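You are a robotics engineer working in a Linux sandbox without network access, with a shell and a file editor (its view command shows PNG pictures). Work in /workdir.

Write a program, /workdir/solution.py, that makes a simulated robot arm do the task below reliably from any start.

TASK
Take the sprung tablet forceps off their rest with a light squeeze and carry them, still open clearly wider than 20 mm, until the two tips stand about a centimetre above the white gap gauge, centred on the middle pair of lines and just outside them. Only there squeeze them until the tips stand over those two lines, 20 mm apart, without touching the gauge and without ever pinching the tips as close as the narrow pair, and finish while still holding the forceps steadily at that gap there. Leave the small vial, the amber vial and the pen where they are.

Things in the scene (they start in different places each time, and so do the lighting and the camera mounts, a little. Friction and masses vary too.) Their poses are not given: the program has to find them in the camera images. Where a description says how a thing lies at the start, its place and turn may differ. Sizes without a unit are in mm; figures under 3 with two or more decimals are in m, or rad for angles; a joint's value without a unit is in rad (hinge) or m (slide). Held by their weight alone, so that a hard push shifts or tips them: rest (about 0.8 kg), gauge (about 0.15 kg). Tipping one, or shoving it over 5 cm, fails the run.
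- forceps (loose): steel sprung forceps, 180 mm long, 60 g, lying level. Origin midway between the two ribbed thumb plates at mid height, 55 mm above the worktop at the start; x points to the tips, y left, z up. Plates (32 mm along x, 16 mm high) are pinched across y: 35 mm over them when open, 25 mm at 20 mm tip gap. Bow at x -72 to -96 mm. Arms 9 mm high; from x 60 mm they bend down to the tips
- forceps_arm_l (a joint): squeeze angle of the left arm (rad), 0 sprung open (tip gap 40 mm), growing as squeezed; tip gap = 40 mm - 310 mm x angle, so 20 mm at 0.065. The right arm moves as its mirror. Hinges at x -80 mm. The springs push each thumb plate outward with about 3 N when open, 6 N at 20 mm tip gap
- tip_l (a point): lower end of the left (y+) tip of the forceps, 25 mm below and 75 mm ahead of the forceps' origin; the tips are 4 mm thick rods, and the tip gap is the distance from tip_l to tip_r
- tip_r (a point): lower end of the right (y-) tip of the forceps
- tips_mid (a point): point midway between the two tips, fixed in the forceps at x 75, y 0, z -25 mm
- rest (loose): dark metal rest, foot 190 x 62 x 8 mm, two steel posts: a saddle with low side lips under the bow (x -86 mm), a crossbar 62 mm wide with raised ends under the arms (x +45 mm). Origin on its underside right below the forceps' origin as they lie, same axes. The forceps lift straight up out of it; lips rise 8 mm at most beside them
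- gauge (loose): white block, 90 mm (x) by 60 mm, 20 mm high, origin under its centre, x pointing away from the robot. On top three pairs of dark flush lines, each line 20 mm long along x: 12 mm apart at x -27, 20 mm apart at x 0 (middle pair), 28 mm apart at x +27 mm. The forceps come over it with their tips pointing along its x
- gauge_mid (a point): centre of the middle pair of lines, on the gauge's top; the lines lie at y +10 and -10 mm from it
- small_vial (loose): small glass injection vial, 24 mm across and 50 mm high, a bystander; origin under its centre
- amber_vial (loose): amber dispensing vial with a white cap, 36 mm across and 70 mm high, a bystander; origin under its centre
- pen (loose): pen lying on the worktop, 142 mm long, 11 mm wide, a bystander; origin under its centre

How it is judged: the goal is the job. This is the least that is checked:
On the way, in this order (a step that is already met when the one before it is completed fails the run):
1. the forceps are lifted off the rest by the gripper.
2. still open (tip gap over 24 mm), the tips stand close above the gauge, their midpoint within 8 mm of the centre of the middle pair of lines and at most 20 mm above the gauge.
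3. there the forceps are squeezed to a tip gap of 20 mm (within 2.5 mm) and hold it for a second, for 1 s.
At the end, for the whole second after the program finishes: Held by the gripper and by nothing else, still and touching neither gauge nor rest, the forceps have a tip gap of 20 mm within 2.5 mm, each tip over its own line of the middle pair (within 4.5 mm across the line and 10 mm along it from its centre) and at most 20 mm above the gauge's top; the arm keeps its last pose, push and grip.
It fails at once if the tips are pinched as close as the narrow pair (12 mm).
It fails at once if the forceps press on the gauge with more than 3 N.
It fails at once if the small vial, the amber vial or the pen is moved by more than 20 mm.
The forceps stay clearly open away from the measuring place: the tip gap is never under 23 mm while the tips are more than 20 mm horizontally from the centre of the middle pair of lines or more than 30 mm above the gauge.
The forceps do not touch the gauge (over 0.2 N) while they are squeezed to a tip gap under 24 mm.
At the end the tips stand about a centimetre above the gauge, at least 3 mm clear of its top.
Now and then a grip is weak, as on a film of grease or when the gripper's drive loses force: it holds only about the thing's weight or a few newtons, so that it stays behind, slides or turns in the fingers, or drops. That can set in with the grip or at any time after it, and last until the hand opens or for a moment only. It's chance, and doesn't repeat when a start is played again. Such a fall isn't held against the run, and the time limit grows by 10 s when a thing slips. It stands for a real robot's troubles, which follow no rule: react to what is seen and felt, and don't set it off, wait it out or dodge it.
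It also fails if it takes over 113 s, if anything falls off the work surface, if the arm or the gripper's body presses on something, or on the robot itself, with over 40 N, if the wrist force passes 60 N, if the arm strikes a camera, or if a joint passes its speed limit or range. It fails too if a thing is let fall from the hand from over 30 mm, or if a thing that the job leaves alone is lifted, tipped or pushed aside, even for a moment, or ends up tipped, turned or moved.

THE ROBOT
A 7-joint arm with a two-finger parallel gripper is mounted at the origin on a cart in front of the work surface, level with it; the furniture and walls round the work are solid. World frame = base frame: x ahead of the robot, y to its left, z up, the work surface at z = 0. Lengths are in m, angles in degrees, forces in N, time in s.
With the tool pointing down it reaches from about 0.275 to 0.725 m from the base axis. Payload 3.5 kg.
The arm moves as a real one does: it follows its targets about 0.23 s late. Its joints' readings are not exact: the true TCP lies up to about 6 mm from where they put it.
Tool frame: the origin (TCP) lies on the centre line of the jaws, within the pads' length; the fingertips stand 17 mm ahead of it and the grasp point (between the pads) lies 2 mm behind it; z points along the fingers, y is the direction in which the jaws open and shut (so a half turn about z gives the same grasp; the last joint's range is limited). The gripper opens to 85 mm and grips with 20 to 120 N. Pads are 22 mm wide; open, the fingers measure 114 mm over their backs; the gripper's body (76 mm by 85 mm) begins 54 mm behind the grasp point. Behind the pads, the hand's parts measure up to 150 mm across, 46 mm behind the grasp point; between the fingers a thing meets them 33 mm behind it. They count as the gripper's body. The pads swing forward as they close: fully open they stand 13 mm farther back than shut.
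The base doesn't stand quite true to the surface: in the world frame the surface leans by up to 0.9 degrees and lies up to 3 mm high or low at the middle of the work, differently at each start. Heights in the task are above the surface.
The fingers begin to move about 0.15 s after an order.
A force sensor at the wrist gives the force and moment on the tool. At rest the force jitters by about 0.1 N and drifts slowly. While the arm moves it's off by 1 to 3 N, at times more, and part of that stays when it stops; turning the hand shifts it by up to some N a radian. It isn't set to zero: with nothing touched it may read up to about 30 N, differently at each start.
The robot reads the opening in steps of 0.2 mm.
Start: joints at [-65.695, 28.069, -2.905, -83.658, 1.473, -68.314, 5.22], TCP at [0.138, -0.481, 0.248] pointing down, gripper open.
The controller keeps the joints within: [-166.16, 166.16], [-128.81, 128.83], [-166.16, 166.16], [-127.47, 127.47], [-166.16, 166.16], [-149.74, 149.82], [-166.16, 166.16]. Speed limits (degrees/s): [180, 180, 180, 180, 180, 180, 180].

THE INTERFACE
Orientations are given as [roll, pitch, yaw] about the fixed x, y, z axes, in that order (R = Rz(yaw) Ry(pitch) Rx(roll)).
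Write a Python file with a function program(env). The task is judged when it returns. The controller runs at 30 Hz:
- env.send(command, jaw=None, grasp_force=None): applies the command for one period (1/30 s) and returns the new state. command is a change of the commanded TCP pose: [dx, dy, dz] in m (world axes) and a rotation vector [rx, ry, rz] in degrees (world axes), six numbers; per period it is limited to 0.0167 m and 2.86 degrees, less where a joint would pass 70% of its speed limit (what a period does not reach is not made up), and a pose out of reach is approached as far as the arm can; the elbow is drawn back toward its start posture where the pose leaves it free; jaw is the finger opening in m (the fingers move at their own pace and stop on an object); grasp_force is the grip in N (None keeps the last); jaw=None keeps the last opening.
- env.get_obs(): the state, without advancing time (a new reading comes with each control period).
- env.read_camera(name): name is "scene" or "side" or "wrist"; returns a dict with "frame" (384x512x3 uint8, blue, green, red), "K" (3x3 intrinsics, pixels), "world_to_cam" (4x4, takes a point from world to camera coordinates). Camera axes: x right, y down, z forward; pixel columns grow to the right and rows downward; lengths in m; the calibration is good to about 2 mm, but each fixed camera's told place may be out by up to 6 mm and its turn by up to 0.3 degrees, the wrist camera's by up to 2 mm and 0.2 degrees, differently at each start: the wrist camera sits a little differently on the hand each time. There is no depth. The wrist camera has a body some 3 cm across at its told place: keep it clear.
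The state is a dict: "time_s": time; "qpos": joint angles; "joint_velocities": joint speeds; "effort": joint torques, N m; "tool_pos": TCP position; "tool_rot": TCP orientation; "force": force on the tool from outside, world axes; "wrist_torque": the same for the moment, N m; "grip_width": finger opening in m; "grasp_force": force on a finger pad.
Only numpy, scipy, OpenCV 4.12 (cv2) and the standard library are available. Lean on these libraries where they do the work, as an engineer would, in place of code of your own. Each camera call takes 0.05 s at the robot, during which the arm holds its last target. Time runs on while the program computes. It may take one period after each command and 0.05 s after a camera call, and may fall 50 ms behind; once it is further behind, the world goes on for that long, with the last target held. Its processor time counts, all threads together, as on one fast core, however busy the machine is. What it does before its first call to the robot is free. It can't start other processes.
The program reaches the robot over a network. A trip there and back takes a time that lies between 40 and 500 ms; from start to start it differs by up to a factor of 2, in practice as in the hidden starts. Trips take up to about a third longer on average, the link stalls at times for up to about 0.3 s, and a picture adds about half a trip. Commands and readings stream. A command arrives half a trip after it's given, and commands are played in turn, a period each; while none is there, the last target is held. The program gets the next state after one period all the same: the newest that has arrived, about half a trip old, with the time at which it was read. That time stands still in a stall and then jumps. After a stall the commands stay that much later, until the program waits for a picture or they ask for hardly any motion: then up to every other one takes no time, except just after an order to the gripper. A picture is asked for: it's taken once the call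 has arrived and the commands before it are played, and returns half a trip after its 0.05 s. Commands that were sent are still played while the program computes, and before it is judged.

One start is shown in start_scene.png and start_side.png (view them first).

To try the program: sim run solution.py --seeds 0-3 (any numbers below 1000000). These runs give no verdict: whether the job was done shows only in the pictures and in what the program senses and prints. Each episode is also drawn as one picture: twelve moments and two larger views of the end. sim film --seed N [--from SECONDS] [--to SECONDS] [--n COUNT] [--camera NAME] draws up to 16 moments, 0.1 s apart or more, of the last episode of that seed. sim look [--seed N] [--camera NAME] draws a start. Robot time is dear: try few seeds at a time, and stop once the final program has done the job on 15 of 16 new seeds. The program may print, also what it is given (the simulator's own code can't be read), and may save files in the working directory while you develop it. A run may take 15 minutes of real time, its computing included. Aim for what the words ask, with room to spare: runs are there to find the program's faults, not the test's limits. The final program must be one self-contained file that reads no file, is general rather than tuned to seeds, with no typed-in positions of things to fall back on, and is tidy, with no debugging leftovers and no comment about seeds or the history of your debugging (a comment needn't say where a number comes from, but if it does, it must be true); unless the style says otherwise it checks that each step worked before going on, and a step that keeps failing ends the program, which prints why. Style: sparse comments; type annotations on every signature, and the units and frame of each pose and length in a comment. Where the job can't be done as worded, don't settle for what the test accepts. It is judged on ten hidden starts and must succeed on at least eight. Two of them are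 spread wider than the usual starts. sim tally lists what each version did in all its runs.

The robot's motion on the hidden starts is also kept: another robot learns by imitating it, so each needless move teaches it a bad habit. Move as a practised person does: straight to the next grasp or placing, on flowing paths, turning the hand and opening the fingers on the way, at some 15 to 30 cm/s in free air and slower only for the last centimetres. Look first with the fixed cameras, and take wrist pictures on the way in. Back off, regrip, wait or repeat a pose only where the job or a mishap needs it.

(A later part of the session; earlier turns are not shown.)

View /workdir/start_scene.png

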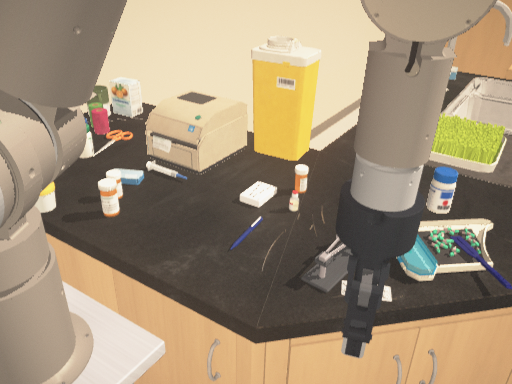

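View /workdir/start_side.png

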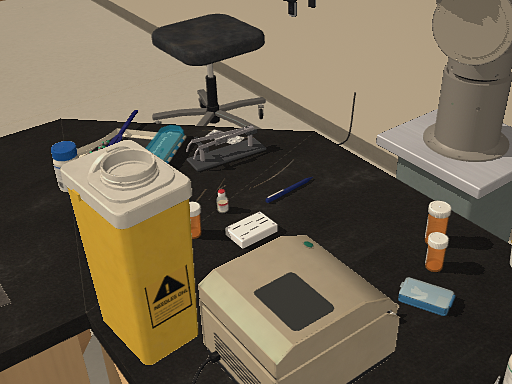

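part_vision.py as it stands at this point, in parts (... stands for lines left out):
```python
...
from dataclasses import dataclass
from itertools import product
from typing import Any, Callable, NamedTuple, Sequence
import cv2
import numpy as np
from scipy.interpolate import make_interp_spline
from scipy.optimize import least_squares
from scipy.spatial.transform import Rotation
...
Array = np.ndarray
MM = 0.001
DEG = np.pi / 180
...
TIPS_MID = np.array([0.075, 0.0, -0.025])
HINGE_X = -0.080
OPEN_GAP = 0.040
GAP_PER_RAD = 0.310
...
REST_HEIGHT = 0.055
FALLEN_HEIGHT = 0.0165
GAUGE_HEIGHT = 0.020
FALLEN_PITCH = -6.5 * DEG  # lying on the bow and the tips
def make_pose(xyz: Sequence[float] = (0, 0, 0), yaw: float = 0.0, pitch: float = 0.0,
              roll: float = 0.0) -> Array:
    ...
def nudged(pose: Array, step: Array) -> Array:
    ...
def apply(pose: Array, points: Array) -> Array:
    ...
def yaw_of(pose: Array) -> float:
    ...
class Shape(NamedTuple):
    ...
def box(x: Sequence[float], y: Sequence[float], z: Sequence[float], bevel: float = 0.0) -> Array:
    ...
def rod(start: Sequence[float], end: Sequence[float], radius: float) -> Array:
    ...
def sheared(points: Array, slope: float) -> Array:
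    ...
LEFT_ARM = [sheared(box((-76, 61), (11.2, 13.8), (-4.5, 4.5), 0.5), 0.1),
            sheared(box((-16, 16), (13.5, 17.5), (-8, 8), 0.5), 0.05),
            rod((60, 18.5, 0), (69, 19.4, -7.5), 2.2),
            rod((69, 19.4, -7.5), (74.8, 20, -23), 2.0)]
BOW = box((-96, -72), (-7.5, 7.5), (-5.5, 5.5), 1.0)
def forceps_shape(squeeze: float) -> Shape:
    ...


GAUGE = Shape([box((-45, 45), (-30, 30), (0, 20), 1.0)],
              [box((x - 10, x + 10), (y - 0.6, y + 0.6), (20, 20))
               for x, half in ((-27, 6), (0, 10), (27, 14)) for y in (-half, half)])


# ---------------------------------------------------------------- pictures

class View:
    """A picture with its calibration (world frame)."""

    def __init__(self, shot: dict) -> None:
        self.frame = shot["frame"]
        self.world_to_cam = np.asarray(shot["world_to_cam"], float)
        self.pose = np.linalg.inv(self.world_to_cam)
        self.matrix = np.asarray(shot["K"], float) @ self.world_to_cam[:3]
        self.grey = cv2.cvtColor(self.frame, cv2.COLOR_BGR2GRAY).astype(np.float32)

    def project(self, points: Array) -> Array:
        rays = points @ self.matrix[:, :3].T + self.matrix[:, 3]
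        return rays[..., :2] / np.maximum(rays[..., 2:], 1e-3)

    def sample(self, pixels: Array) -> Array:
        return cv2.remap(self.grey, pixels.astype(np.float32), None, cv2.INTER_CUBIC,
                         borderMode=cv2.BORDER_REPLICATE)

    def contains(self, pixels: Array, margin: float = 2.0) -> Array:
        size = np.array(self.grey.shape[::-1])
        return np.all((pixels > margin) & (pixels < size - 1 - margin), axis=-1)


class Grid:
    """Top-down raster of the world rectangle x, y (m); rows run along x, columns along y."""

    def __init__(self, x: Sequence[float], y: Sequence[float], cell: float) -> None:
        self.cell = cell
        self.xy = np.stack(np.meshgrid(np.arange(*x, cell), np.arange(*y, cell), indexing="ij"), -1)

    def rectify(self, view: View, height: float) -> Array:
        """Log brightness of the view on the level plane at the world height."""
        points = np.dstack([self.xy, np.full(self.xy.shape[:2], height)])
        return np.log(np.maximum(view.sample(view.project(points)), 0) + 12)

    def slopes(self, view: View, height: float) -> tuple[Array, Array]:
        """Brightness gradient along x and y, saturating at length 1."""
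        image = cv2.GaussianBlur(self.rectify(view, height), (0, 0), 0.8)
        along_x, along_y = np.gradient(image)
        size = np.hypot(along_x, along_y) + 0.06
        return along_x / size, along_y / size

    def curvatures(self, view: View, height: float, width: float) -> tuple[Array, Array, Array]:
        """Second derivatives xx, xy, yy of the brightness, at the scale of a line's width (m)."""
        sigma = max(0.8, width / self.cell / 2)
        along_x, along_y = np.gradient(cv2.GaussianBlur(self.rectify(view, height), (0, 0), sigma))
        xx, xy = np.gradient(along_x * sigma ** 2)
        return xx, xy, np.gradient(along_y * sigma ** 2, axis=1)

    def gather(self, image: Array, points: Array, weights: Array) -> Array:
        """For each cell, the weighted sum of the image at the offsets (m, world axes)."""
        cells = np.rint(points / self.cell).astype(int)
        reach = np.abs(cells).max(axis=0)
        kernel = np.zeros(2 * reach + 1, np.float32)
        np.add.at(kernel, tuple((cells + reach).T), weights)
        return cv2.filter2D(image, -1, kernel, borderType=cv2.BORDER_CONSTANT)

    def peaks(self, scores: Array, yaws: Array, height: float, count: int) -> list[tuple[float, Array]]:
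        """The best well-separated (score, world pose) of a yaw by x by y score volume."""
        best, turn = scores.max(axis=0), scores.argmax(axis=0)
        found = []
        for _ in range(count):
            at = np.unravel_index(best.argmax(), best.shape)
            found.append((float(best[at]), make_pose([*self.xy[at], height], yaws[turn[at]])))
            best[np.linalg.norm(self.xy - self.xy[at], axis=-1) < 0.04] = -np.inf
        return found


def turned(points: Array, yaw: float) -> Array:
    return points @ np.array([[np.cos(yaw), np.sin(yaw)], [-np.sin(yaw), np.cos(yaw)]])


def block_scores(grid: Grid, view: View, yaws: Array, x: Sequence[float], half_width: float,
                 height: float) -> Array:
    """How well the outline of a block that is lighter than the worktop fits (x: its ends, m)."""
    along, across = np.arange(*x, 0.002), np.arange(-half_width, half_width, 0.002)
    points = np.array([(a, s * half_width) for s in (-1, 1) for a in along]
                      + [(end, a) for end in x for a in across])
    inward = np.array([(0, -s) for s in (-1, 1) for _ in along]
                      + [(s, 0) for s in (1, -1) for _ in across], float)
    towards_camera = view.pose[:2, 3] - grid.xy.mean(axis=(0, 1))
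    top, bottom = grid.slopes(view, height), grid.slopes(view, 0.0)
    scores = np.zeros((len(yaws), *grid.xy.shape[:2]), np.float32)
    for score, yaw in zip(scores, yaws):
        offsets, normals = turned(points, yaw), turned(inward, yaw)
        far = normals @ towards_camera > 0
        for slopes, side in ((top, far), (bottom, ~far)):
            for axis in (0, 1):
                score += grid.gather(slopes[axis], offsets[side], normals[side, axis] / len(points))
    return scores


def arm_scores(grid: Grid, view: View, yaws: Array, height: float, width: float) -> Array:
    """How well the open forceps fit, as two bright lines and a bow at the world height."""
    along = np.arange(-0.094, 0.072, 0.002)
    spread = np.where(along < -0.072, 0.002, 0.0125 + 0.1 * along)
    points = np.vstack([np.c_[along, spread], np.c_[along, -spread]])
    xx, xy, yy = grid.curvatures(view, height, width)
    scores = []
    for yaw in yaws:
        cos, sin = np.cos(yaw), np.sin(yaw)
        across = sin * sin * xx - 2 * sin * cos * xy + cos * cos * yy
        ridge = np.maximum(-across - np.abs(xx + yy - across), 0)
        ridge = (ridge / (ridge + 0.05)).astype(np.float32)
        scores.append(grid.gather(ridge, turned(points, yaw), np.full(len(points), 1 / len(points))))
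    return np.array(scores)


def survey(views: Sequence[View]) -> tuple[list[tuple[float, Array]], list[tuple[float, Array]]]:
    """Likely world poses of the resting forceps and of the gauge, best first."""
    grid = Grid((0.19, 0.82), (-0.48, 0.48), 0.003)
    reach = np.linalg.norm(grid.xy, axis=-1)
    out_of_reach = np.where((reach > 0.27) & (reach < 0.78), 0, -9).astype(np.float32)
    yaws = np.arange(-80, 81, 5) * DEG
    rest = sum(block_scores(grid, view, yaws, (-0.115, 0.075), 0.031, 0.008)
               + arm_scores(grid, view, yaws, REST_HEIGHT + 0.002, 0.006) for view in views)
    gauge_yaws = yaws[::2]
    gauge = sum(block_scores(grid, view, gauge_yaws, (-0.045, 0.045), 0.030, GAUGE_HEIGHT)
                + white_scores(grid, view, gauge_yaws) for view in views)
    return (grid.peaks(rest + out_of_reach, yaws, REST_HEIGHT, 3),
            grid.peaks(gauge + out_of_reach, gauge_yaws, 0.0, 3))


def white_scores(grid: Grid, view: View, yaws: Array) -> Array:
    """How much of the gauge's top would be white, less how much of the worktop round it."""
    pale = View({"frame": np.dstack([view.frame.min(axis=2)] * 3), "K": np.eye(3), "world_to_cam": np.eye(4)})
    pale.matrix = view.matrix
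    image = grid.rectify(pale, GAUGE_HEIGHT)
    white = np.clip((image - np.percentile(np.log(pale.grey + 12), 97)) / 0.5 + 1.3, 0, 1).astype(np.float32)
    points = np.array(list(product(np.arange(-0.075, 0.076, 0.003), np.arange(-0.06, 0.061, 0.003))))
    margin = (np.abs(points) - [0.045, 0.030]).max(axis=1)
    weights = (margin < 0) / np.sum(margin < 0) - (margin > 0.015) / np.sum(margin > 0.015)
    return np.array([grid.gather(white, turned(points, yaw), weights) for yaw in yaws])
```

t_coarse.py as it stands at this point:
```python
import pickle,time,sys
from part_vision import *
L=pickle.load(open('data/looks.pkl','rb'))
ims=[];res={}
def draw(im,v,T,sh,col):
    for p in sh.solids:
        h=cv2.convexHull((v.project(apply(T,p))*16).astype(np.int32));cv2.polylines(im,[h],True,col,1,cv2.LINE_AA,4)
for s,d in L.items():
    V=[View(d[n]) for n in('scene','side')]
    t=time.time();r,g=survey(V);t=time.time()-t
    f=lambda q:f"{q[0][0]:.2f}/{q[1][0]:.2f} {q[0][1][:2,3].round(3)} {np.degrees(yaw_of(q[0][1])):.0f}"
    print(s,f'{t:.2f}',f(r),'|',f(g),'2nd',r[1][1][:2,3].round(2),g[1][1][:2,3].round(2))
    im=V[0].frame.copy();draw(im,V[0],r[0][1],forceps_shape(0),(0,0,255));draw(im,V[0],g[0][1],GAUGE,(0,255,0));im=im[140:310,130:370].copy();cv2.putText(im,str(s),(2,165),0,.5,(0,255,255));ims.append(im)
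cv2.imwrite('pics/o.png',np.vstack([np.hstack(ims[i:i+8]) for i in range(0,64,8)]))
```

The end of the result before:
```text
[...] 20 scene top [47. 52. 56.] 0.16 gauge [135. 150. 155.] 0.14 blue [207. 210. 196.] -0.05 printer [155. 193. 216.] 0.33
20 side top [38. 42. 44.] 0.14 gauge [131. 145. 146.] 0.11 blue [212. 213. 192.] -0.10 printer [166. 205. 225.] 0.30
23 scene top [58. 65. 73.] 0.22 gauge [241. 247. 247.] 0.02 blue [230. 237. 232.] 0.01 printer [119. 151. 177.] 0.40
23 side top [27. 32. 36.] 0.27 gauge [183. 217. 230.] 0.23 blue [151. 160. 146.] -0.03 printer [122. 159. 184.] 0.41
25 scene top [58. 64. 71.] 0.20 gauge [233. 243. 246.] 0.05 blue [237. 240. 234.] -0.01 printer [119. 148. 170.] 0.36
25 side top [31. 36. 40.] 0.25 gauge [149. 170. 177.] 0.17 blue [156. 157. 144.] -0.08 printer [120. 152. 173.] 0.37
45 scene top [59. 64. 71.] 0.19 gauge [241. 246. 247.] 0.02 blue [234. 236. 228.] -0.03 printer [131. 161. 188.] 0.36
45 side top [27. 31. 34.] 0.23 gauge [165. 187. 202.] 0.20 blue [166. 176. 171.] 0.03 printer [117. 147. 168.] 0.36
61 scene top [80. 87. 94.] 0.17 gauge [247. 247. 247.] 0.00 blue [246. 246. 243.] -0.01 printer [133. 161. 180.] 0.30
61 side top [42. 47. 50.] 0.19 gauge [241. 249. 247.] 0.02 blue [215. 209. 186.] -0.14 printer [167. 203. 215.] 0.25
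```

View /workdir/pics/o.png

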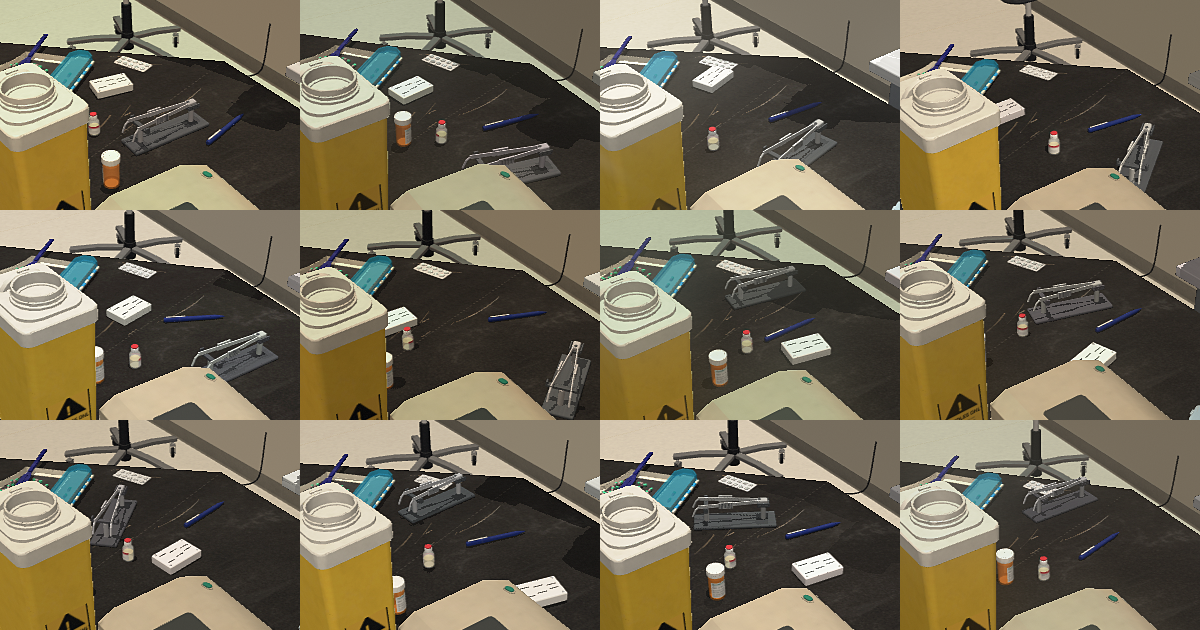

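```bash
cd /workdir; python - <<'E'
s=open('part_vision.py').read()
i=s.index('# ---------------------------------------------------------------- pictures')
s=s[:i]+'''# ---------------------------------------------------------------- pictures

class View:
    """A picture with its calibration (world frame)."""

    def __init__(self, shot: dict) -> None:
        frame = shot["frame"]
        world_to_cam = np.asarray(shot["world_to_cam"], float)
        self.pose = np.linalg.inv(world_to_cam)
        self.matrix = np.asarray(shot["K"], float) @ world_to_cam[:3]
        self.grey = cv2.cvtColor(frame, cv2.COLOR_BGR2GRAY).astype(np.float32)
        blue, _, red = cv2.split(cv2.blur(frame, (3, 3)).astype(np.float32) + 20)
        self.blue = (blue > 1.15 * red).astype(np.float32)
        coloured = np.maximum(self.blue, red > 1.5 * blue)
        self.plain = 1 - cv2.dilate(coloured, np.ones((5, 5), np.uint8))

    def project(self, points: Array) -> Array:
        rays = points @ self.matrix[:, :3].T + self.matrix[:, 3]
        return rays[..., :2] / np.maximum(rays[..., 2:], 1e-3)

    def contains(self, pixels: Array, margin: float = 2.0) -> Array:
        size = np.array(self.grey.shape[::-1])
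        return np.all((pixels > margin) & (pixels < size - 1 - margin), axis=-1)


def sample(image: Array, pixels: Array, mode: int = cv2.INTER_LINEAR) -> Array:
    return cv2.remap(image, pixels.astype(np.float32), None, mode, borderMode=cv2.BORDER_REPLICATE)


# ---------------------------------------------------------------- coarse search

class Guess(NamedTuple):
    score: float
    pose: Array  # world frame


class Search:
    """Template search over the world rectangle x, y (m) and the given yaws."""

    def __init__(self, x: Sequence[float], y: Sequence[float], cell: float, yaws: Array) -> None:
        self.cell, self.yaws = cell, yaws
        self.xy = np.stack(np.meshgrid(np.arange(*x, cell), np.arange(*y, cell), indexing="ij"), -1)

    def pixels(self, view: View, height: float) -> Array:
        return view.project(np.dstack([self.xy, np.full(self.xy.shape[:2], height)]))

    def rectify(self, view: View, height: float, blur: float) -> tuple[Array, Array]:
        """Log brightness on the level plane at the world height, and where it is of use."""
        pixels = self.pixels(view, height)
        image = cv2.GaussianBlur(np.log(sample(view.grey, pixels) + 12), (0, 0), blur)
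        return image, sample(view.plain, pixels) * view.contains(pixels)

    def gather(self, image: Array, points: Array, yaw: float) -> Array:
        """For each cell, the image's sum at the points (m, the frame of a thing at that cell)."""
        cells = np.rint(points @ make_pose(yaw=yaw)[:2, :2].T / self.cell).astype(int)
        pad = int(np.abs(cells).max())
        padded = cv2.copyMakeBorder(image.astype(np.float32), pad, pad, pad, pad, cv2.BORDER_CONSTANT)
        total = np.zeros(image.shape, np.float32)
        for row, col in cells + pad:
            total += padded[row:row + image.shape[0], col:col + image.shape[1]]
        return total

    def block(self, view: View, ends: Sequence[float], half_width: float, height: float) -> Array:
        """How well the outline of a block lighter than the worktop fits (ends along x, m)."""
        along, across = np.linspace(*ends, 14)[1:-1], np.linspace(-half_width, half_width, 7)[1:-1]
        sides = [(np.array([(a, -s * half_width) for a in along]), (0, s)) for s in (-1, 1)]
        sides += [(np.array([(end, a) for a in across]), (s, 0)) for end, s in zip(ends, (1, -1))]
        slopes = []
        for level in (0.0, height):
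            image, usable = self.rectify(view, level, 0.7)
            slope = np.array(np.gradient(image))
            slopes.append(slope * usable / (np.hypot(*slope) + 0.07))
        to_camera = view.pose[:2, 3] - self.xy.mean(axis=(0, 1))
        scores = np.zeros((len(self.yaws), *self.xy.shape[:2]), np.float32)
        for score, yaw in zip(scores, self.yaws):
            for points, inward in sides:
                normal = (make_pose(yaw=yaw)[:2, :2] @ inward).astype(np.float32)
                slope = slopes[int(normal @ to_camera > 0)]
                score += self.gather(slope[0] * normal[0] + slope[1] * normal[1], points, yaw)
        return scores / sum(len(points) for points, _ in sides)

    def arms(self, view: View, height: float) -> Array:
        """How well the open forceps fit, as two bright lines at the world height."""
        along = np.arange(-0.092, 0.072, 0.008)
        spread = np.maximum(0.0125 + 0.1 * along, 0.004)
        points = np.vstack([np.c_[along, spread], np.c_[along, -spread]])
        image, usable = self.rectify(view, height, 0.8)
        along_x, along_y = np.gradient(image)
        (xx, xy), yy = np.gradient(along_x), np.gradient(along_y, axis=1)
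        scores = []
        for yaw in self.yaws:
            cos, sin = np.float32(np.cos(yaw)), np.float32(np.sin(yaw))
            across = sin * sin * xx - 2 * sin * cos * xy + cos * cos * yy
            ridge = np.maximum(-across - np.abs(xx + yy - across), 0)
            scores.append(self.gather(usable * ridge / (ridge + 0.05), points, yaw))
        return np.array(scores) / len(points)

    def rest(self, view: View) -> Array:
        return self.block(view, (-0.115, 0.075), 0.031, 0.008) + self.arms(view, REST_HEIGHT + 0.002)

    def gauge(self, view: View) -> Array:
        """The outline's fit, plus a white top on a dark ground, less any blue on it."""
        image, usable = self.rectify(view, GAUGE_HEIGHT, 1.0)
        white = np.clip(2 * (image - np.log(np.percentile(view.grey[::4, ::4], 97))) + 1.5, 0, 1) * usable
        blue = cv2.blur(sample(view.blue, self.pixels(view, GAUGE_HEIGHT / 2)), (round(0.1 / self.cell),) * 2)
        inside = np.array(list(product(np.linspace(-0.038, 0.038, 5), np.linspace(-0.023, 0.023, 4))))
        turns = np.arange(20) * np.pi / 10
        around = np.c_[0.08 * np.cos(turns), 0.065 * np.sin(turns)]
        top = [self.gather(white, inside, yaw) - self.gather(white, around, yaw) for yaw in self.yaws]
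        outline = self.block(view, (-0.045, 0.045), 0.030, GAUGE_HEIGHT)
        return np.maximum(outline, 0) + np.maximum(top, 0) / len(inside) - 8 * np.maximum(blue - 0.05, 0)

    def best(self, volumes: Sequence[Array], height: float) -> Guess:
        """The pose at the world height on which the views agree best, within their calibration."""
        slack = np.ones((3, 3), np.uint8)
        total = sum(np.array([0.2 * plane + 0.8 * cv2.dilate(plane, slack) for plane in volume])
                    for volume in volumes)
        total[:, np.abs(np.linalg.norm(self.xy, axis=-1) - 0.52) > 0.25] = -np.inf
        turn, row, col = np.unravel_index(total.argmax(), total.shape)
        return Guess(float(total.max()), make_pose([*self.xy[row, col], height], self.yaws[turn]))


def whole_worktop(yaws: Array) -> Search:
    return Search((0.20, 0.80), (-0.46, 0.46), 0.004, yaws)


def search_rest(views: Sequence[View]) -> Guess:
    search = whole_worktop(np.arange(-72, 73, 6) * DEG)
    return search.best([search.rest(view) for view in views], REST_HEIGHT)


def search_gauge(views: Sequence[View]) -> Guess:
    search = whole_worktop(np.arange(-60, 61, 10) * DEG)
    return search.best([search.gauge(view) for view in views], 0.0)
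'''
open('part_vision.py','w').write(s)
E
cat > t_coarse.py <<'E'
import pickle,time,sys
from part_vision import *
L=pickle.load(open('data/looks.pkl','rb'))
ims=[];res={}
def draw(im,v,T,sh,col):
    for p in sh.solids:
        h=cv2.convexHull((v.project(apply(T,p))*16).astype(np.int32));cv2.polylines(im,[h],True,col,1,cv2.LINE_AA,4)
ob=Search.best
def best(self,vols,h):
    g=ob(self,vols,h);m=np.linalg.norm(self.xy-g.pose[:2,3],axis=-1)<.08
    g2=ob(self,[np.where(m,-1,v).astype(np.float32) for v in vols],h);return g,g2
if __name__=='__main__':
  Search.best=best
  for s,d in L.items():
    V=[View(d[n]) for n in('scene','side')]
    t=time.time();r=search_rest(V);g=search_gauge(V);t=time.time()-t
    f=lambda q:f"{q[0][0]:.2f}/{q[1][0]:.2f} {q[0][1][:2,3].round(3)} {np.degrees(yaw_of(q[0][1])):.0f}"
    print(s,f'{t:.2f}',f(r),'|',f(g),'2nd',r[1][1][:2,3].round(2),g[1][1][:2,3].round(2))
    im=d['scene']['frame'].copy();draw(im,V[0],r[0][1],forceps_shape(0),(0,0,255));draw(im,V[0],g[0][1],GAUGE,(0,255,0));im=im[140:310,130:370].copy();cv2.putText(im,str(s),(2,165),0,.5,(0,255,255));ims.append(im)
  cv2.imwrite('pics/o.png',np.vstack([np.hstack(ims[i:i+8]) for i in range(0,64,8)]))
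E
OMP_NUM_THREADS=1 python t_coarse.py
```

View /workdir/pics/o.png

```text
0 0.16 1.55/1.11 [0.612 0.088] -18 | 3.53/1.34 [ 0.5  -0.14] 10 2nd [ 0.49 -0.14] [0.67 0.08]
1 0.14 2.25/1.02 [ 0.46  -0.136] 24 | 3.49/1.49 [0.468 0.124] 0 2nd [ 0.54 -0.1 ] [ 0.46 -0.4 ]
2 0.14 1.47/0.81 [0.64  0.096] 6 | 2.62/1.57 [ 0.6  -0.24] -20 2nd [0.74 0.08] [ 0.45 -0.42]
3 0.14 1.87/1.02 [ 0.456 -0.22 ] -6 | 2.63/1.51 [0.588 0.092] -20 2nd [0.66 0.1 ] [ 0.45 -0.4 ]
4 0.14 1.78/0.77 [ 0.56  -0.004] -24 | 3.25/1.48 [ 0.6   -0.148] -10 2nd [ 0.67 -0.1 ] [ 0.44 -0.4 ]
5 0.14 1.72/0.90 [ 0.56  -0.264] 6 | 3.39/1.25 [0.52 0.04] -20 2nd [ 0.62 -0.22] [0.62 0.23]
6 0.14 1.81/0.87 [0.552 0.064] -12 | 3.47/1.50 [ 0.58  -0.136] -10 2nd [ 0.56 -0.13] [0.62 0.1 ]
7 0.13 1.48/1.01 [ 0.568 -0.196] -6 | 3.44/1.39 [ 0.504 -0.028] 10 2nd [ 0.55 -0.01] [ 0.46 -0.39]
8 0.14 1.76/0.98 [0.576 0.092] 18 | 3.20/1.20 [ 0.5   -0.276] -10 2nd [ 0.48 -0.28] [0.68 0.34]
9 0.14 1.90/1.00 [ 0.6   -0.204] 24 | 3.42/1.21 [ 0.52  -0.068] 20 2nd [ 0.57 -0.05] [ 0.48 -0.36]
10 0.13 1.72/1.08 [0.56 0.08] -24 | 2.95/1.41 [ 0.508 -0.176] 20 2nd [ 0.48 -0.19] [0.63 0.11]
11 0.14 1.77/0.83 [ 0.62  -0.032] -30 | 3.18/1.33 [ 0.48  -0.304] -10 2nd [ 0.46 -0.28] [0.68 0.35]
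12 0.15 1.72/0.85 [ 0.476 -0.192] 0 | 2.98/1.52 [0.608 0.024] -20 2nd [ 0.57 -0.17] [ 0.46 -0.4 ]
13 0.14 1.63/0.82 [ 0.548 -0.136] 0 | 3.29/1.23 [ 0.608 -0.016] -20 2nd [ 0.63 -0.14] [0.73 0.08]
14 0.14 2.04/0.99 [ 0.46  -0.124] 30 | 2.83/1.24 [0.556 0.112] 10 2nd [0.62 0.13] [0.68 0.34]
15 0.13 1.79/0.83 [ 0.612 -0.02 ] -42 | 2.77/1.37 [ 0.552 -0.292] -10 2nd [0.68 0.07] [ 0.44 -0.39]
16 0.14 1.74/1.07 [ 0.476 -0.228] 0 | 3.45/1.51 [ 0.64  -0.032] 10 2nd [ 0.64 -0.03] [ 0.47 -0.41]
17 0.14 1.93/0.83 [ 0.604 -0.032] -6 | 3.06/1.59 [ 0.576 -0.252] 10 2nd [ 0.58 -0.24] [ 0.45 -0.42]
18 0.14 1.29/0.95 [ 0.544 -0.2  ] 0 | 3.24/1.59 [ 0.444 -0.008] 10 2nd [ 0.46 -0.  ] [ 0.46 -0.39]
19 0.14 1.82/0.99 [ 0.512 -0.176] -12 | 3.43/1.29 [0.46  0.016] 0 2nd [0.45 0.01] [ 0.45 -0.36]
20 0.14 2.07/1.07 [ 0.6   -0.228] 18 | 3.09/1.60 [0.464 0.12 ] 20 2nd [0.46 0.12] [ 0.54 -0.25]
21 0.14 1.32/0.84 [ 0.572 -0.008] -12 | 2.54/1.32 [ 0.5  -0.14] -20 2nd [0.64 0.08] [0.73 0.08]
22 0.14 1.90/0.90 [ 0.528 -0.288] 6 | 2.28/1.50 [0.64  0.084] 10 2nd [ 0.61 -0.27] [ 0.55 -0.29]
23 0.14 1.83/0.82 [0.572 0.   ] -36 | 3.44/1.42 [ 0.572 -0.148] -10 2nd [ 0.56 -0.14] [ 0.46 -0.4 ]
24 0.14 1.76/0.95 [ 0.548 -0.136] 12 | 3.56/1.55 [0.504 0.14 ] -20 2nd [ 0.63 -0.12] [ 0.45 -0.4 ]
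25 0.15 2.00/0.97 [0.588 0.068] 12 | 3.63/1.52 [ 0.412 -0.236] 10 2nd [ 0.47 -0.22] [0.65 0.08]
26 0.15 1.88/0.86 [ 0.588 -0.024] 0 | 3.38/1.32 [ 0.624 -0.144] -10 2nd [ 0.62 -0.15] [0.72 0.08]
27 0.14 1.67/0.89 [ 0.472 -0.232] -18 | 3.61/1.32 [ 0.672 -0.064] -10 2nd [ 0.43 -0.33] [ 0.47 -0.4 ]
28 0.14 1.70/1.22 [0.504 0.092] 6 | 3.54/1.21 [ 0.528 -0.148] 20 2nd [ 0.52 -0.15] [0.29 0.37]
29 0.14 1.95/0.88 [0.54  0.112] -24 | 3.49/1.52 [ 0.544 -0.18 ] -10 2nd [ 0.54 -0.17] [ 0.68 -0.3 ]
30 0.15 2.09/0.87 [0.512 0.044] -6 | 3.47/1.41 [ 0.54  -0.264] -10 2nd [0.52 0.14] [ 0.26 -0.41]
31 0.14 1.55/0.88 [ 0.552 -0.26 ] 12 | 2.69/1.85 [0.632 0.048] -10 2nd [ 0.56 -0.39] [ 0.45 -0.41]
32 0.14 1.71/0.85 [ 0.544 -0.224] -6 | 3.47/1.38 [0.488 0.124] 10 2nd [0.55 0.13] [ 0.47 -0.4 ]
33 0.14 1.95/0.84 [ 0.508 -0.172] 12 | 2.98/1.60 [0.628 0.012] 0 2nd [0.62 0.  ] [ 0.5  -0.18]
34 0.14 1.52/0.96 [ 0.544 -0.028] 0 | 3.46/1.64 [ 0.536 -0.192] 20 2nd [ 0.56 -0.18] [ 0.46 -0.4 ]
35 0.14 1.86/1.03 [ 0.456 -0.268] 18 | 3.60/1.45 [0.456 0.088] 20 2nd [0.46 0.09] [ 0.44 -0.27]
36 0.15 1.68/0.94 [0.476 0.076] -18 | 3.42/1.59 [ 0.664 -0.144] 20 2nd [ 0.66 -0.15] [ 0.47 -0.38]
37 0.14 1.22/0.83 [ 0.496 -0.28 ] 6 | 2.31/1.44 [0.648 0.084] -20 2nd [ 0.41 -0.29] [ 0.74 -0.22]
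38 0.15 1.41/0.91 [ 0.532 -0.012] 12 | 3.30/1.55 [ 0.496 -0.276] 0 2nd [ 0.52 -0.27] [ 0.45 -0.38]
39 0.15 1.45/0.75 [ 0.484 -0.24 ] -6 | 3.56/1.68 [0.524 0.   ] -10 2nd [0.72 0.27] [ 0.45 -0.42]
40 0.16 1.54/0.85 [ 0.576 -0.252] -30 | 3.58/1.57 [0.516 0.016] -10 2nd [ 0.42 -0.43] [ 0.45 -0.42]
41 0.15 1.94/0.86 [0.62  0.048] 18 | 3.47/1.57 [ 0.532 -0.172] 10 2nd [ 0.52 -0.16] [0.62 0.06]
42 0.14 1.42/0.96 [0.544 0.028] 6 | 2.70/1.24 [ 0.456 -0.276] 10 2nd [ 0.49 -0.34] [0.63 0.07]
43 0.14 1.67/0.82 [ 0.584 -0.088] 0 | 2.08/1.27 [ 0.572 -0.308] -10 2nd [ 0.54 -0.32] [ 0.46 -0.39]
44 0.14 1.73/0.81 [ 0.592 -0.02 ] -6 | 3.53/1.30 [ 0.592 -0.22 ] -10 2nd [ 0.48 -0.4 ] [0.72 0.08]
45 0.14 2.18/0.97 [ 0.568 -0.02 ] -12 | 3.61/1.35 [ 0.62  -0.164] 10 2nd [ 0.68 -0.14] [ 0.45 -0.4 ]
46 0.15 1.77/0.81 [0.592 0.072] -12 | 1.68/1.46 [ 0.596 -0.304] 10 2nd [ 0.46 -0.36] [ 0.45 -0.4 ]
47 0.15 1.71/1.01 [0.54  0.072] 0 | 2.25/1.41 [ 0.588 -0.216] 20 2nd [ 0.58 -0.22] [ 0.43 -0.41]
48 0.16 2.56/0.95 [0.496 0.16 ] 36 | 1.98/1.60 [ 0.66  -0.224] 0 2nd [0.56 0.22] [0.45 0.12]
49 0.15 1.80/0.91 [0.588 0.052] 12 | 1.54/1.50 [ 0.428 -0.416] 20 2nd [0.69 0.08] [ 0.54 -0.31]
50 0.15 2.44/0.94 [0.528 0.08 ] 36 | 1.79/1.49 [0.48  0.044] 40 2nd [0.46 0.03] [0.55 0.1 ]
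51 0.15 1.34/0.90 [ 0.54 -0.26] -18 | 2.45/1.43 [0.608 0.08 ] 10 2nd [0.68 0.09] [ 0.45 -0.4 ]
52 0.15 1.65/0.79 [ 0.592 -0.24 ] 0 | 3.62/1.43 [0.524 0.016] -20 2nd [0.62 0.32] [ 0.45 -0.4 ]
53 0.14 1.48/1.08 [ 0.624 -0.22 ] 42 | 3.61/1.48 [ 0.58  -0.032] 10 2nd [ 0.57 -0.04] [ 0.68 -0.29]
54 0.14 1.85/0.80 [ 0.512 -0.22 ] -6 | 3.59/1.51 [ 0.432 -0.036] -10 2nd [ 0.46 -0.36] [ 0.46 -0.4 ]
55 0.14 1.23/1.09 [ 0.524 -0.144] -12 | 2.54/1.39 [0.584 0.056] 20 2nd [0.64 0.07] [ 0.45 -0.15]
56 0.15 2.13/1.06 [0.56  0.044] 30 | 3.37/1.66 [ 0.476 -0.244] -10 2nd [ 0.45 -0.24] [0.51 0.01]
57 0.15 2.09/1.03 [0.508 0.1  ] 6 | 3.63/1.44 [ 0.48  -0.172] 10 2nd [ 0.52 -0.16] [ 0.44 -0.4 ]
58 0.15 1.49/0.95 [ 0.54 -0.28] 6 | 3.06/1.54 [0.544 0.124] -10 2nd [0.61 0.12] [ 0.73 -0.23]
59 0.15 1.91/0.98 [ 0.596 -0.212] 0 | 3.50/1.32 [0.472 0.044] 20 2nd [0.52 0.07] [ 0.46 -0.4 ]
60 0.14 1.84/1.10 [ 0.58 -0.22] 6 | 3.66/1.32 [ 0.444 -0.052] 20 2nd [ 0.49 -0.04] [ 0.45 -0.4 ]
61 0.15 2.29/1.04 [ 0.46 -0.14] 30 | 3.48/1.52 [0.488 0.008] 20 2nd [0.54 0.02] [ 0.42 -0.17]
62 0.14 1.81/0.98 [ 0.632 -0.112] 12 | 2.62/1.50 [0.648 0.06 ] 20 2nd [0.71 0.08] [ 0.74 -0.22]
63 0.15 2.12/0.85 [ 0.604 -0.188] 12 | 2.47/1.51 [0.596 0.116] -10 2nd [0.66 0.11] [ 0.45 -0.4 ]
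```

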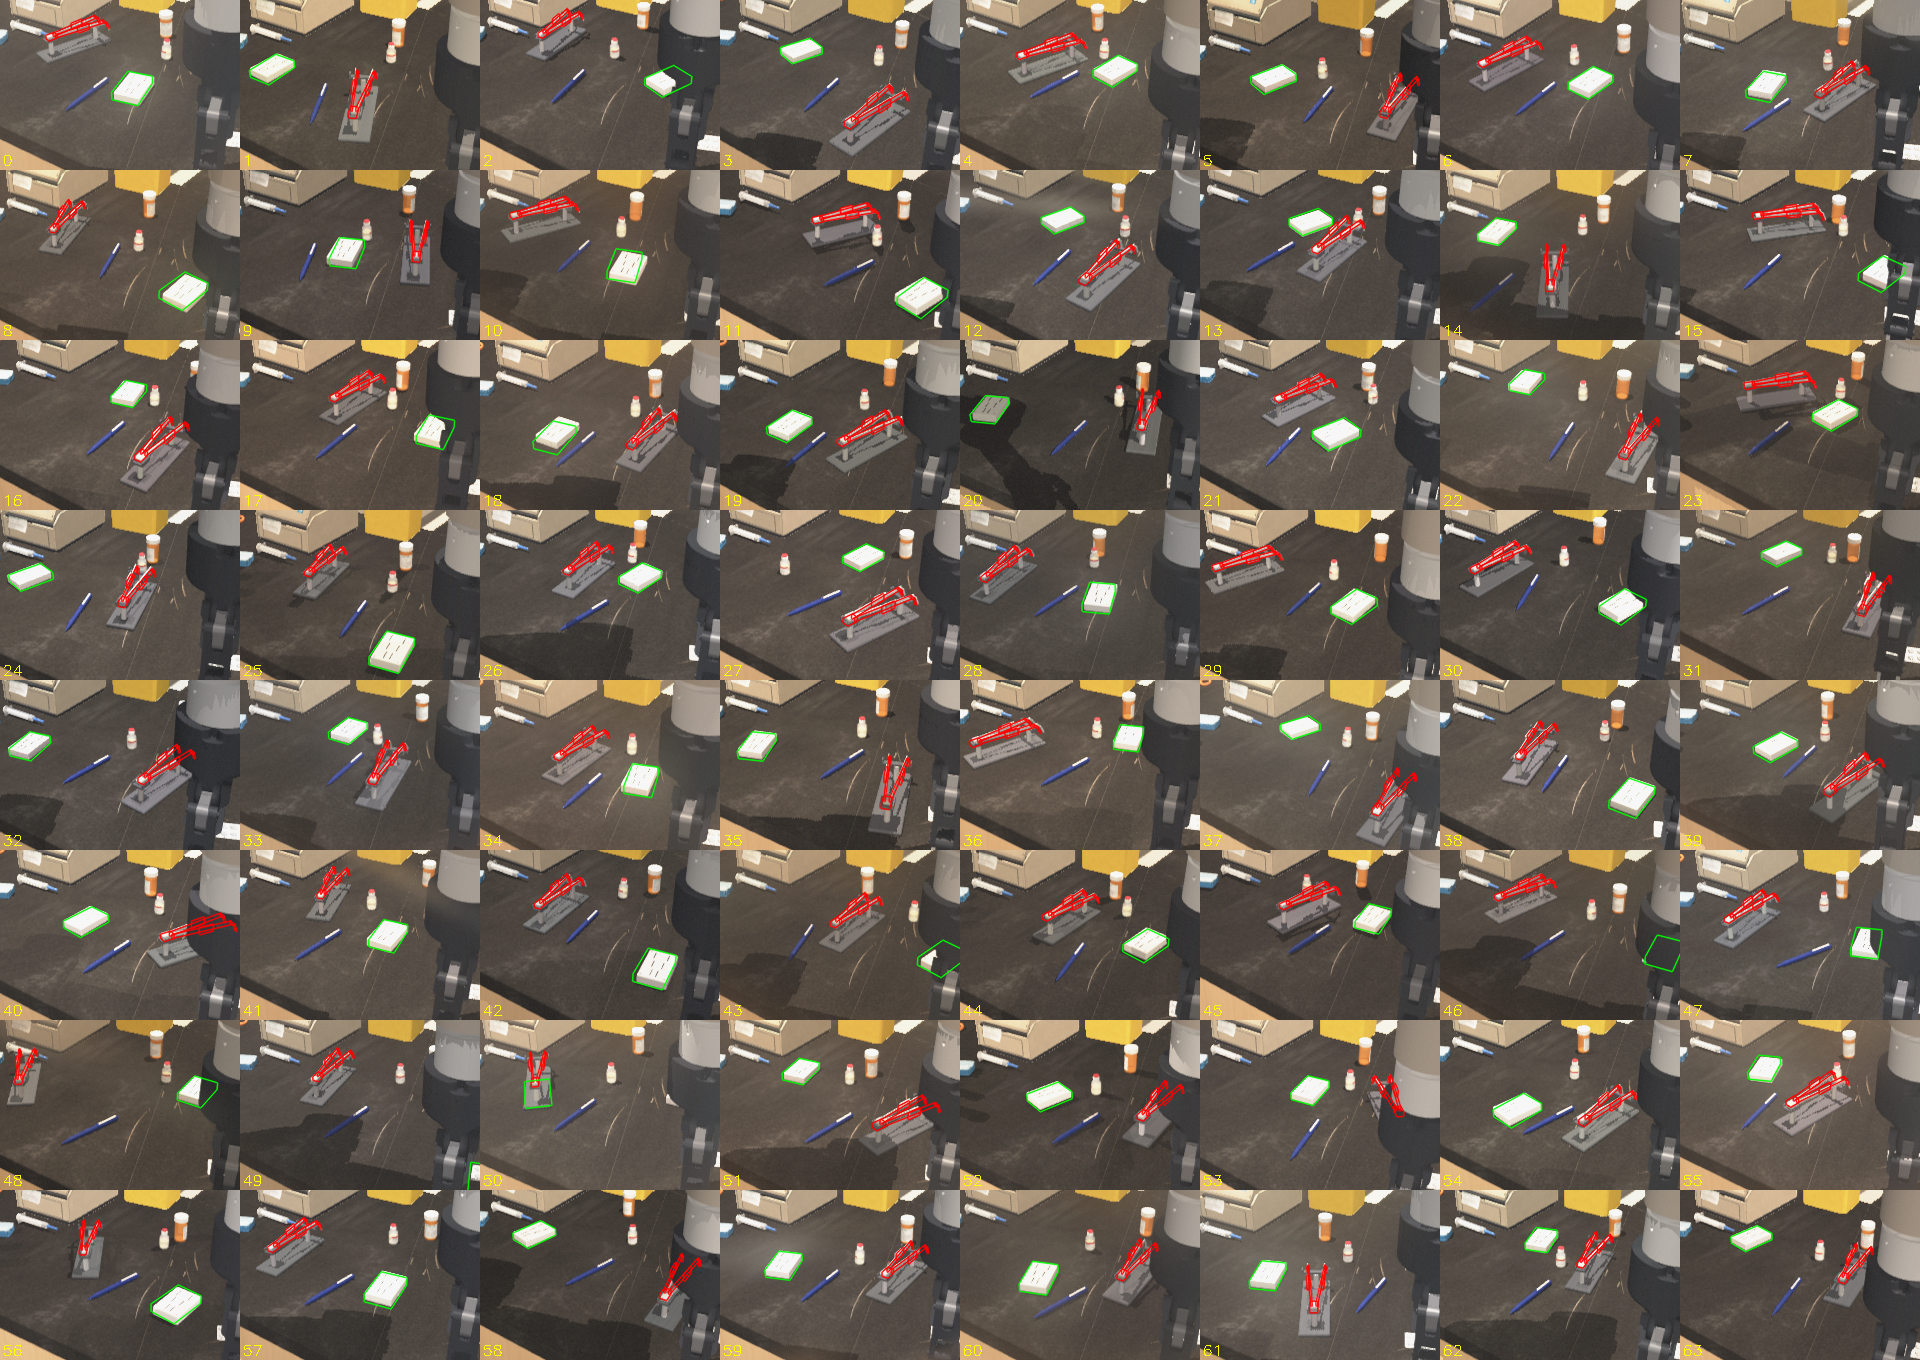

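```bash
cd /workdir; cat > part_fit.py <<'E'


def search_near(pose: Array, reach: float, yaw_reach: float) -> Search:
    """A fine search in the square of half side `reach` (m) round a world pose."""
    x, y = pose[:2, 3]
    yaws = yaw_of(pose) + np.arange(-yaw_reach, yaw_reach + 1e-6, 4 * DEG)
    return Search((x - reach, x + reach), (y - reach, y + reach), 0.002, yaws)


# ---------------------------------------------------------------- fine fit

class Fit(NamedTuple):
    support: float  # share of the outline that lies on an edge in the picture
    pose: Array  # world frame
    squeeze: float  # rad, of the forceps' arms


class Outline:
    """Points on the visible outline of a shape, and the picture's edges across each of them."""
    STEP = 0.25  # pixels

    def __init__(self, view: View, shape: Shape, pose: Array, blockers: Sequence[Array], reach: float) -> None:
        parts = shape.solids + shape.marks
        corners = view.project(apply(pose, np.vstack(parts)))
        covers = np.zeros(view.grey.shape, np.uint8)
        for blocker in blockers:
            hull = cv2.convexHull(np.clip(view.project(blocker), -2000, 2000).round().astype(np.int32))
            cv2.fillConvexPoly(covers, hull, 1)
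        covers = cv2.dilate(covers, np.ones((5, 5), np.uint8))
        starts = np.cumsum([0] + [len(part) for part in parts])
        rings = [a + cv2.convexHull(corners[a:b].astype(np.float32), returnPoints=False).ravel()
                 for a, b in zip(starts, starts[1:])]
        rows = []
        for owner, ring in enumerate(rings):
            following = np.roll(ring, -1)
            ends = np.r_[0, np.linalg.norm(corners[following] - corners[ring], axis=1).cumsum()]
            place = np.interp(np.arange(1.0, min(ends[-1], 2000), 2.5), ends, np.arange(len(ends)))
            side = place.astype(int)
            rows.append(np.c_[ring[side], following[side], place - side, np.full(len(side), owner)])
        first, second, share, owners = np.vstack(rows).T
        first, second = first.astype(int), second.astype(int)
        along = corners[second] - corners[first]
        pixels = corners[first] + share[:, None] * along
        along /= np.linalg.norm(along, axis=1, keepdims=True)
        normals = np.c_[along[:, 1], -along[:, 0]]
        keep = view.contains(pixels) & (sample(covers, pixels[None], cv2.INTER_NEAREST)[0] == 0)
        for owner, ring in enumerate(rings[:len(shape.solids)]):
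            sides = corners[np.roll(ring, -1)] - corners[ring]
            outward = np.c_[sides[:, 1], -sides[:, 0]] / np.linalg.norm(sides, axis=1, keepdims=True)
            outside = ((pixels + 1.5 * normals) @ outward.T - np.sum(corners[ring] * outward, axis=1)).max(axis=1)
            keep &= (outside > 0) | (owners == owner) | (owners >= len(shape.solids))
        self.first, self.second, self.share = first[keep], second[keep], share[keep, None]
        self.pixels, self.normals = pixels[keep], normals[keep]
        self.offsets = np.arange(-reach, reach + 1e-6, self.STEP)
        if len(self.pixels) >= MIN_OUTLINE:
            self.edges = self.find_edges(view, along[keep], owners[keep] >= len(shape.solids))

    def find_edges(self, view: View, along: Array, dark: Array) -> Array:
        """Edge strength, 0 to 1, by outline point and offset; zero away from an edge's crest."""
        lines = self.pixels[:, None] + self.offsets[:, None] * self.normals[:, None]
        profile = sum(sample(view.grey, lines + k * along[:, None], cv2.INTER_CUBIC) for k in (-1, 0, 1)) / 3
        slope = np.gradient(cv2.GaussianBlur(profile, (9, 1), 1.5), self.STEP, axis=1)
        slope = np.where(dark[:, None], np.maximum(slope, 0), np.abs(slope))
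        crest = slope >= cv2.dilate(slope, np.ones((1, 7), np.uint8))
        crest[:, [0, -1]] = False
        return (crest * slope ** 2 / (slope ** 2 + 6.0 ** 2)).astype(np.float32)

    def shifts(self, corners: Array) -> Array:
        """How far, in pixels, each point moves outward if the shape's corners go to these pixels."""
        moved = corners[self.first] * (1 - self.share) + corners[self.second] * self.share
        return np.sum((moved - self.pixels) * self.normals, axis=1)

    def agreement(self, shifts: Array, blur: float) -> Array:
        """Mean edge strength under each row of shifts, with a tolerance of `blur` pixels."""
        kernel = np.exp(-0.5 * (np.arange(-24, 25) * self.STEP / blur) ** 2)
        soft = np.minimum(cv2.filter2D(self.edges, -1, kernel[None], borderType=cv2.BORDER_CONSTANT), 1)
        columns = (shifts - self.offsets[0]) / self.STEP
        places = np.dstack([columns, np.broadcast_to(np.arange(len(soft)), columns.shape)])
        return sample(soft, places, cv2.INTER_NEAREST).mean(axis=1)

    def nearest_edges(self) -> tuple[Array, Array]:
        """Offset in pixels and weight of the likeliest edge at each point."""
        merit = self.edges * np.exp(-0.5 * (self.offsets / 1.2) ** 2)
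        return self.offsets[merit.argmax(axis=1)], merit.max(axis=1)


MIN_OUTLINE = 20


def fit_shape(view: View, shape_of: Callable[[float], Shape], pose: Array, spread: Array,
              squeeze: float = 0.0, blockers: Sequence[Array] = ()) -> Fit:
    """Fit a shape's outline to the picture, from a world pose.

    spread: expected error of x, y, z (m), of the turns about them and of the squeeze (rad), in the
    shape's frame. blockers: convex things in front of it, as world points (m).
    """
    def placed(state: Array) -> tuple[Shape, Array]:
        return shape_of(squeeze + state[6] * spread[6]), nudged(pose, state * spread)

    def corners(state: Array) -> Array:
        shape, at = placed(state)
        return view.project(apply(at, np.vstack(shape.solids + shape.marks)))

    random = np.random.default_rng(0)
    state = np.zeros(7)
    for reach in (14.0, 6.0, 4.0, 4.0, 4.0, 4.0):
        outline = Outline(view, *placed(state), blockers, reach)
        if len(outline.pixels) < MIN_OUTLINE:
            return Fit(0.0, pose, squeeze)
        jacobian = np.array([outline.shifts(corners(state + 0.01 * axis)) / 0.01 for axis in np.eye(7)]).T
        if reach > 4:
            # Thin parts offer many false edges, so the rough fit is by consensus of random trials.
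            step, scatter = np.zeros(7), np.eye(7) * (reach / 14) ** 2
            for blur in (1.6, 1.3, 1.0, 0.8, 0.7):
                trials = random.multivariate_normal(step, scatter, 700)
                merit = outline.agreement(trials @ jacobian.T, blur) - 0.002 * np.sum((state + trials) ** 2, axis=1)
                elite = trials[np.argsort(-merit)[:25]]
                step, scatter = elite.mean(axis=0), 1.3 * np.cov(elite.T) + 1e-4 * np.eye(7)
        else:
            offsets, weights = outline.nearest_edges()
            root = np.sqrt(weights) / 1.5
            step = np.linalg.lstsq(np.vstack([jacobian * root[:, None], np.eye(7)]),
                                   np.r_[offsets * root, -state], rcond=None)[0]
        state = state + step
    support = outline.agreement((jacobian @ step)[None], 0.7)[0]
    return Fit(float(support), placed(state)[1], squeeze + state[6] * spread[6])


def spread_of(shift: Sequence[float], turn: Sequence[float], squeeze: float = 0.0) -> Array:
    """A fit's spread from shifts in mm, turns in degrees and a squeeze in rad."""
    return np.r_[np.array(shift) * MM, np.array(turn) * DEG, squeeze]
E
cat > dbg.py <<'E'
from pv import *
def overlay(shot,items,crop=(130,20,350,340),k=4):
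    v=View(shot);x0,y0,x1,y1=crop
    im=cv2.resize(shot['frame'][y0:y1,x0:x1],None,fx=k,fy=k,interpolation=cv2.INTER_CUBIC)
    for sh,T,bl in items:
        o=Outline(v,sh,T,bl,4)
        if len(o.pixels)<20: continue
        off,w=o.nearest_edges()
        for p,a,b in zip(o.pixels,off,w):
            q=((p-[x0,y0]+.5)*k-.5).round().astype(int)
            cv2.circle(im,(int(q[0]),int(q[1])),1,(0,200,0) if abs(a)<.8 and b>.3 else (0,0,255),-1)
    return im
def show(T): return f"{(T[:3,3]*1e3).round(1)} {Rotation.from_matrix(T[:3,:3]).as_euler('xyz',degrees=True).round(2)}"
E
cat part_vision.py part_fit.py > pv.py; cat > t_fit.py <<'E'
import pickle,time
from dbg import *
np.set_printoptions(suppress=True,precision=2)
p1=pickle.load(open('data/p1.pkl','rb'))[1];p2=pickle.load(open('data/p2.pkl','rb'))[1]
ims=[]
for c in p1[:5]+p2[:2]:
    v=View(c);t=time.time()
    s=search_near(make_pose([.455,-.14,.055],.4),.17,16*DEG);g=s.best([s.rest(v)],.055)
    f=fit_shape(v,forceps_shape,g.pose,spread_of((3,2,4),(.7,.7,2),.002))
    print(round(time.time()-t,2),round(g.score,2),show(g.pose),round(f.support,2),show(f.pose),f.squeeze)
    ims.append(overlay(c,[(forceps_shape(f.squeeze),f.pose,[])],(170,20,310,340)))
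cv2.imwrite('pics/o.png',np.hstack([ims[1],ims[5],ims[6]]))
E
OMP_NUM_THREADS=1 python t_fit.py
```

View /workdir/pics/o.png

```text
0.06 1.18 [ 465. -134.   55.] [ 0.    0.   26.92] 0.86 [ 464.6 -134.8   55.5] [ 0.02 -0.12 26.46] -0.0018790379090716954
0.08 1.23 [ 463. -136.   55.] [ 0.    0.   26.92] 0.79 [ 464.  -135.2   56. ] [ 0.04 -0.05 26.43] -0.0026023250682400867
0.08 1.1 [ 463. -136.   55.] [ 0.    0.   26.92] 0.82 [ 463.9 -135.5   57. ] [ 0.17 -0.28 26.45] -0.0022610518424761544
0.06 0.8 [ 459. -132.   55.] [ 0.    0.   26.92] 0.84 [ 465.2 -132.1   55.9] [-0.08 -0.44 25.53] -0.0016778728170569858
0.06 1.2 [ 463. -134.   55.] [ 0.    0.   26.92] 0.82 [ 464.3 -133.9   57.3] [ 0.   -0.27 26.44] -0.0005736384539843402
0.08 1.2 [ 463. -136.   55.] [ 0.    0.   26.92] 0.8 [ 463.7 -135.2   56.4] [ 0.42 -0.13 26.39] -0.00218739952955442
0.09 0.81 [ 463. -136.   55.] [ 0.    0.   26.92] 0.73 [ 463.9 -135.4   56.9] [-0.2  -0.99 26.39] -0.0011038083610176623
```

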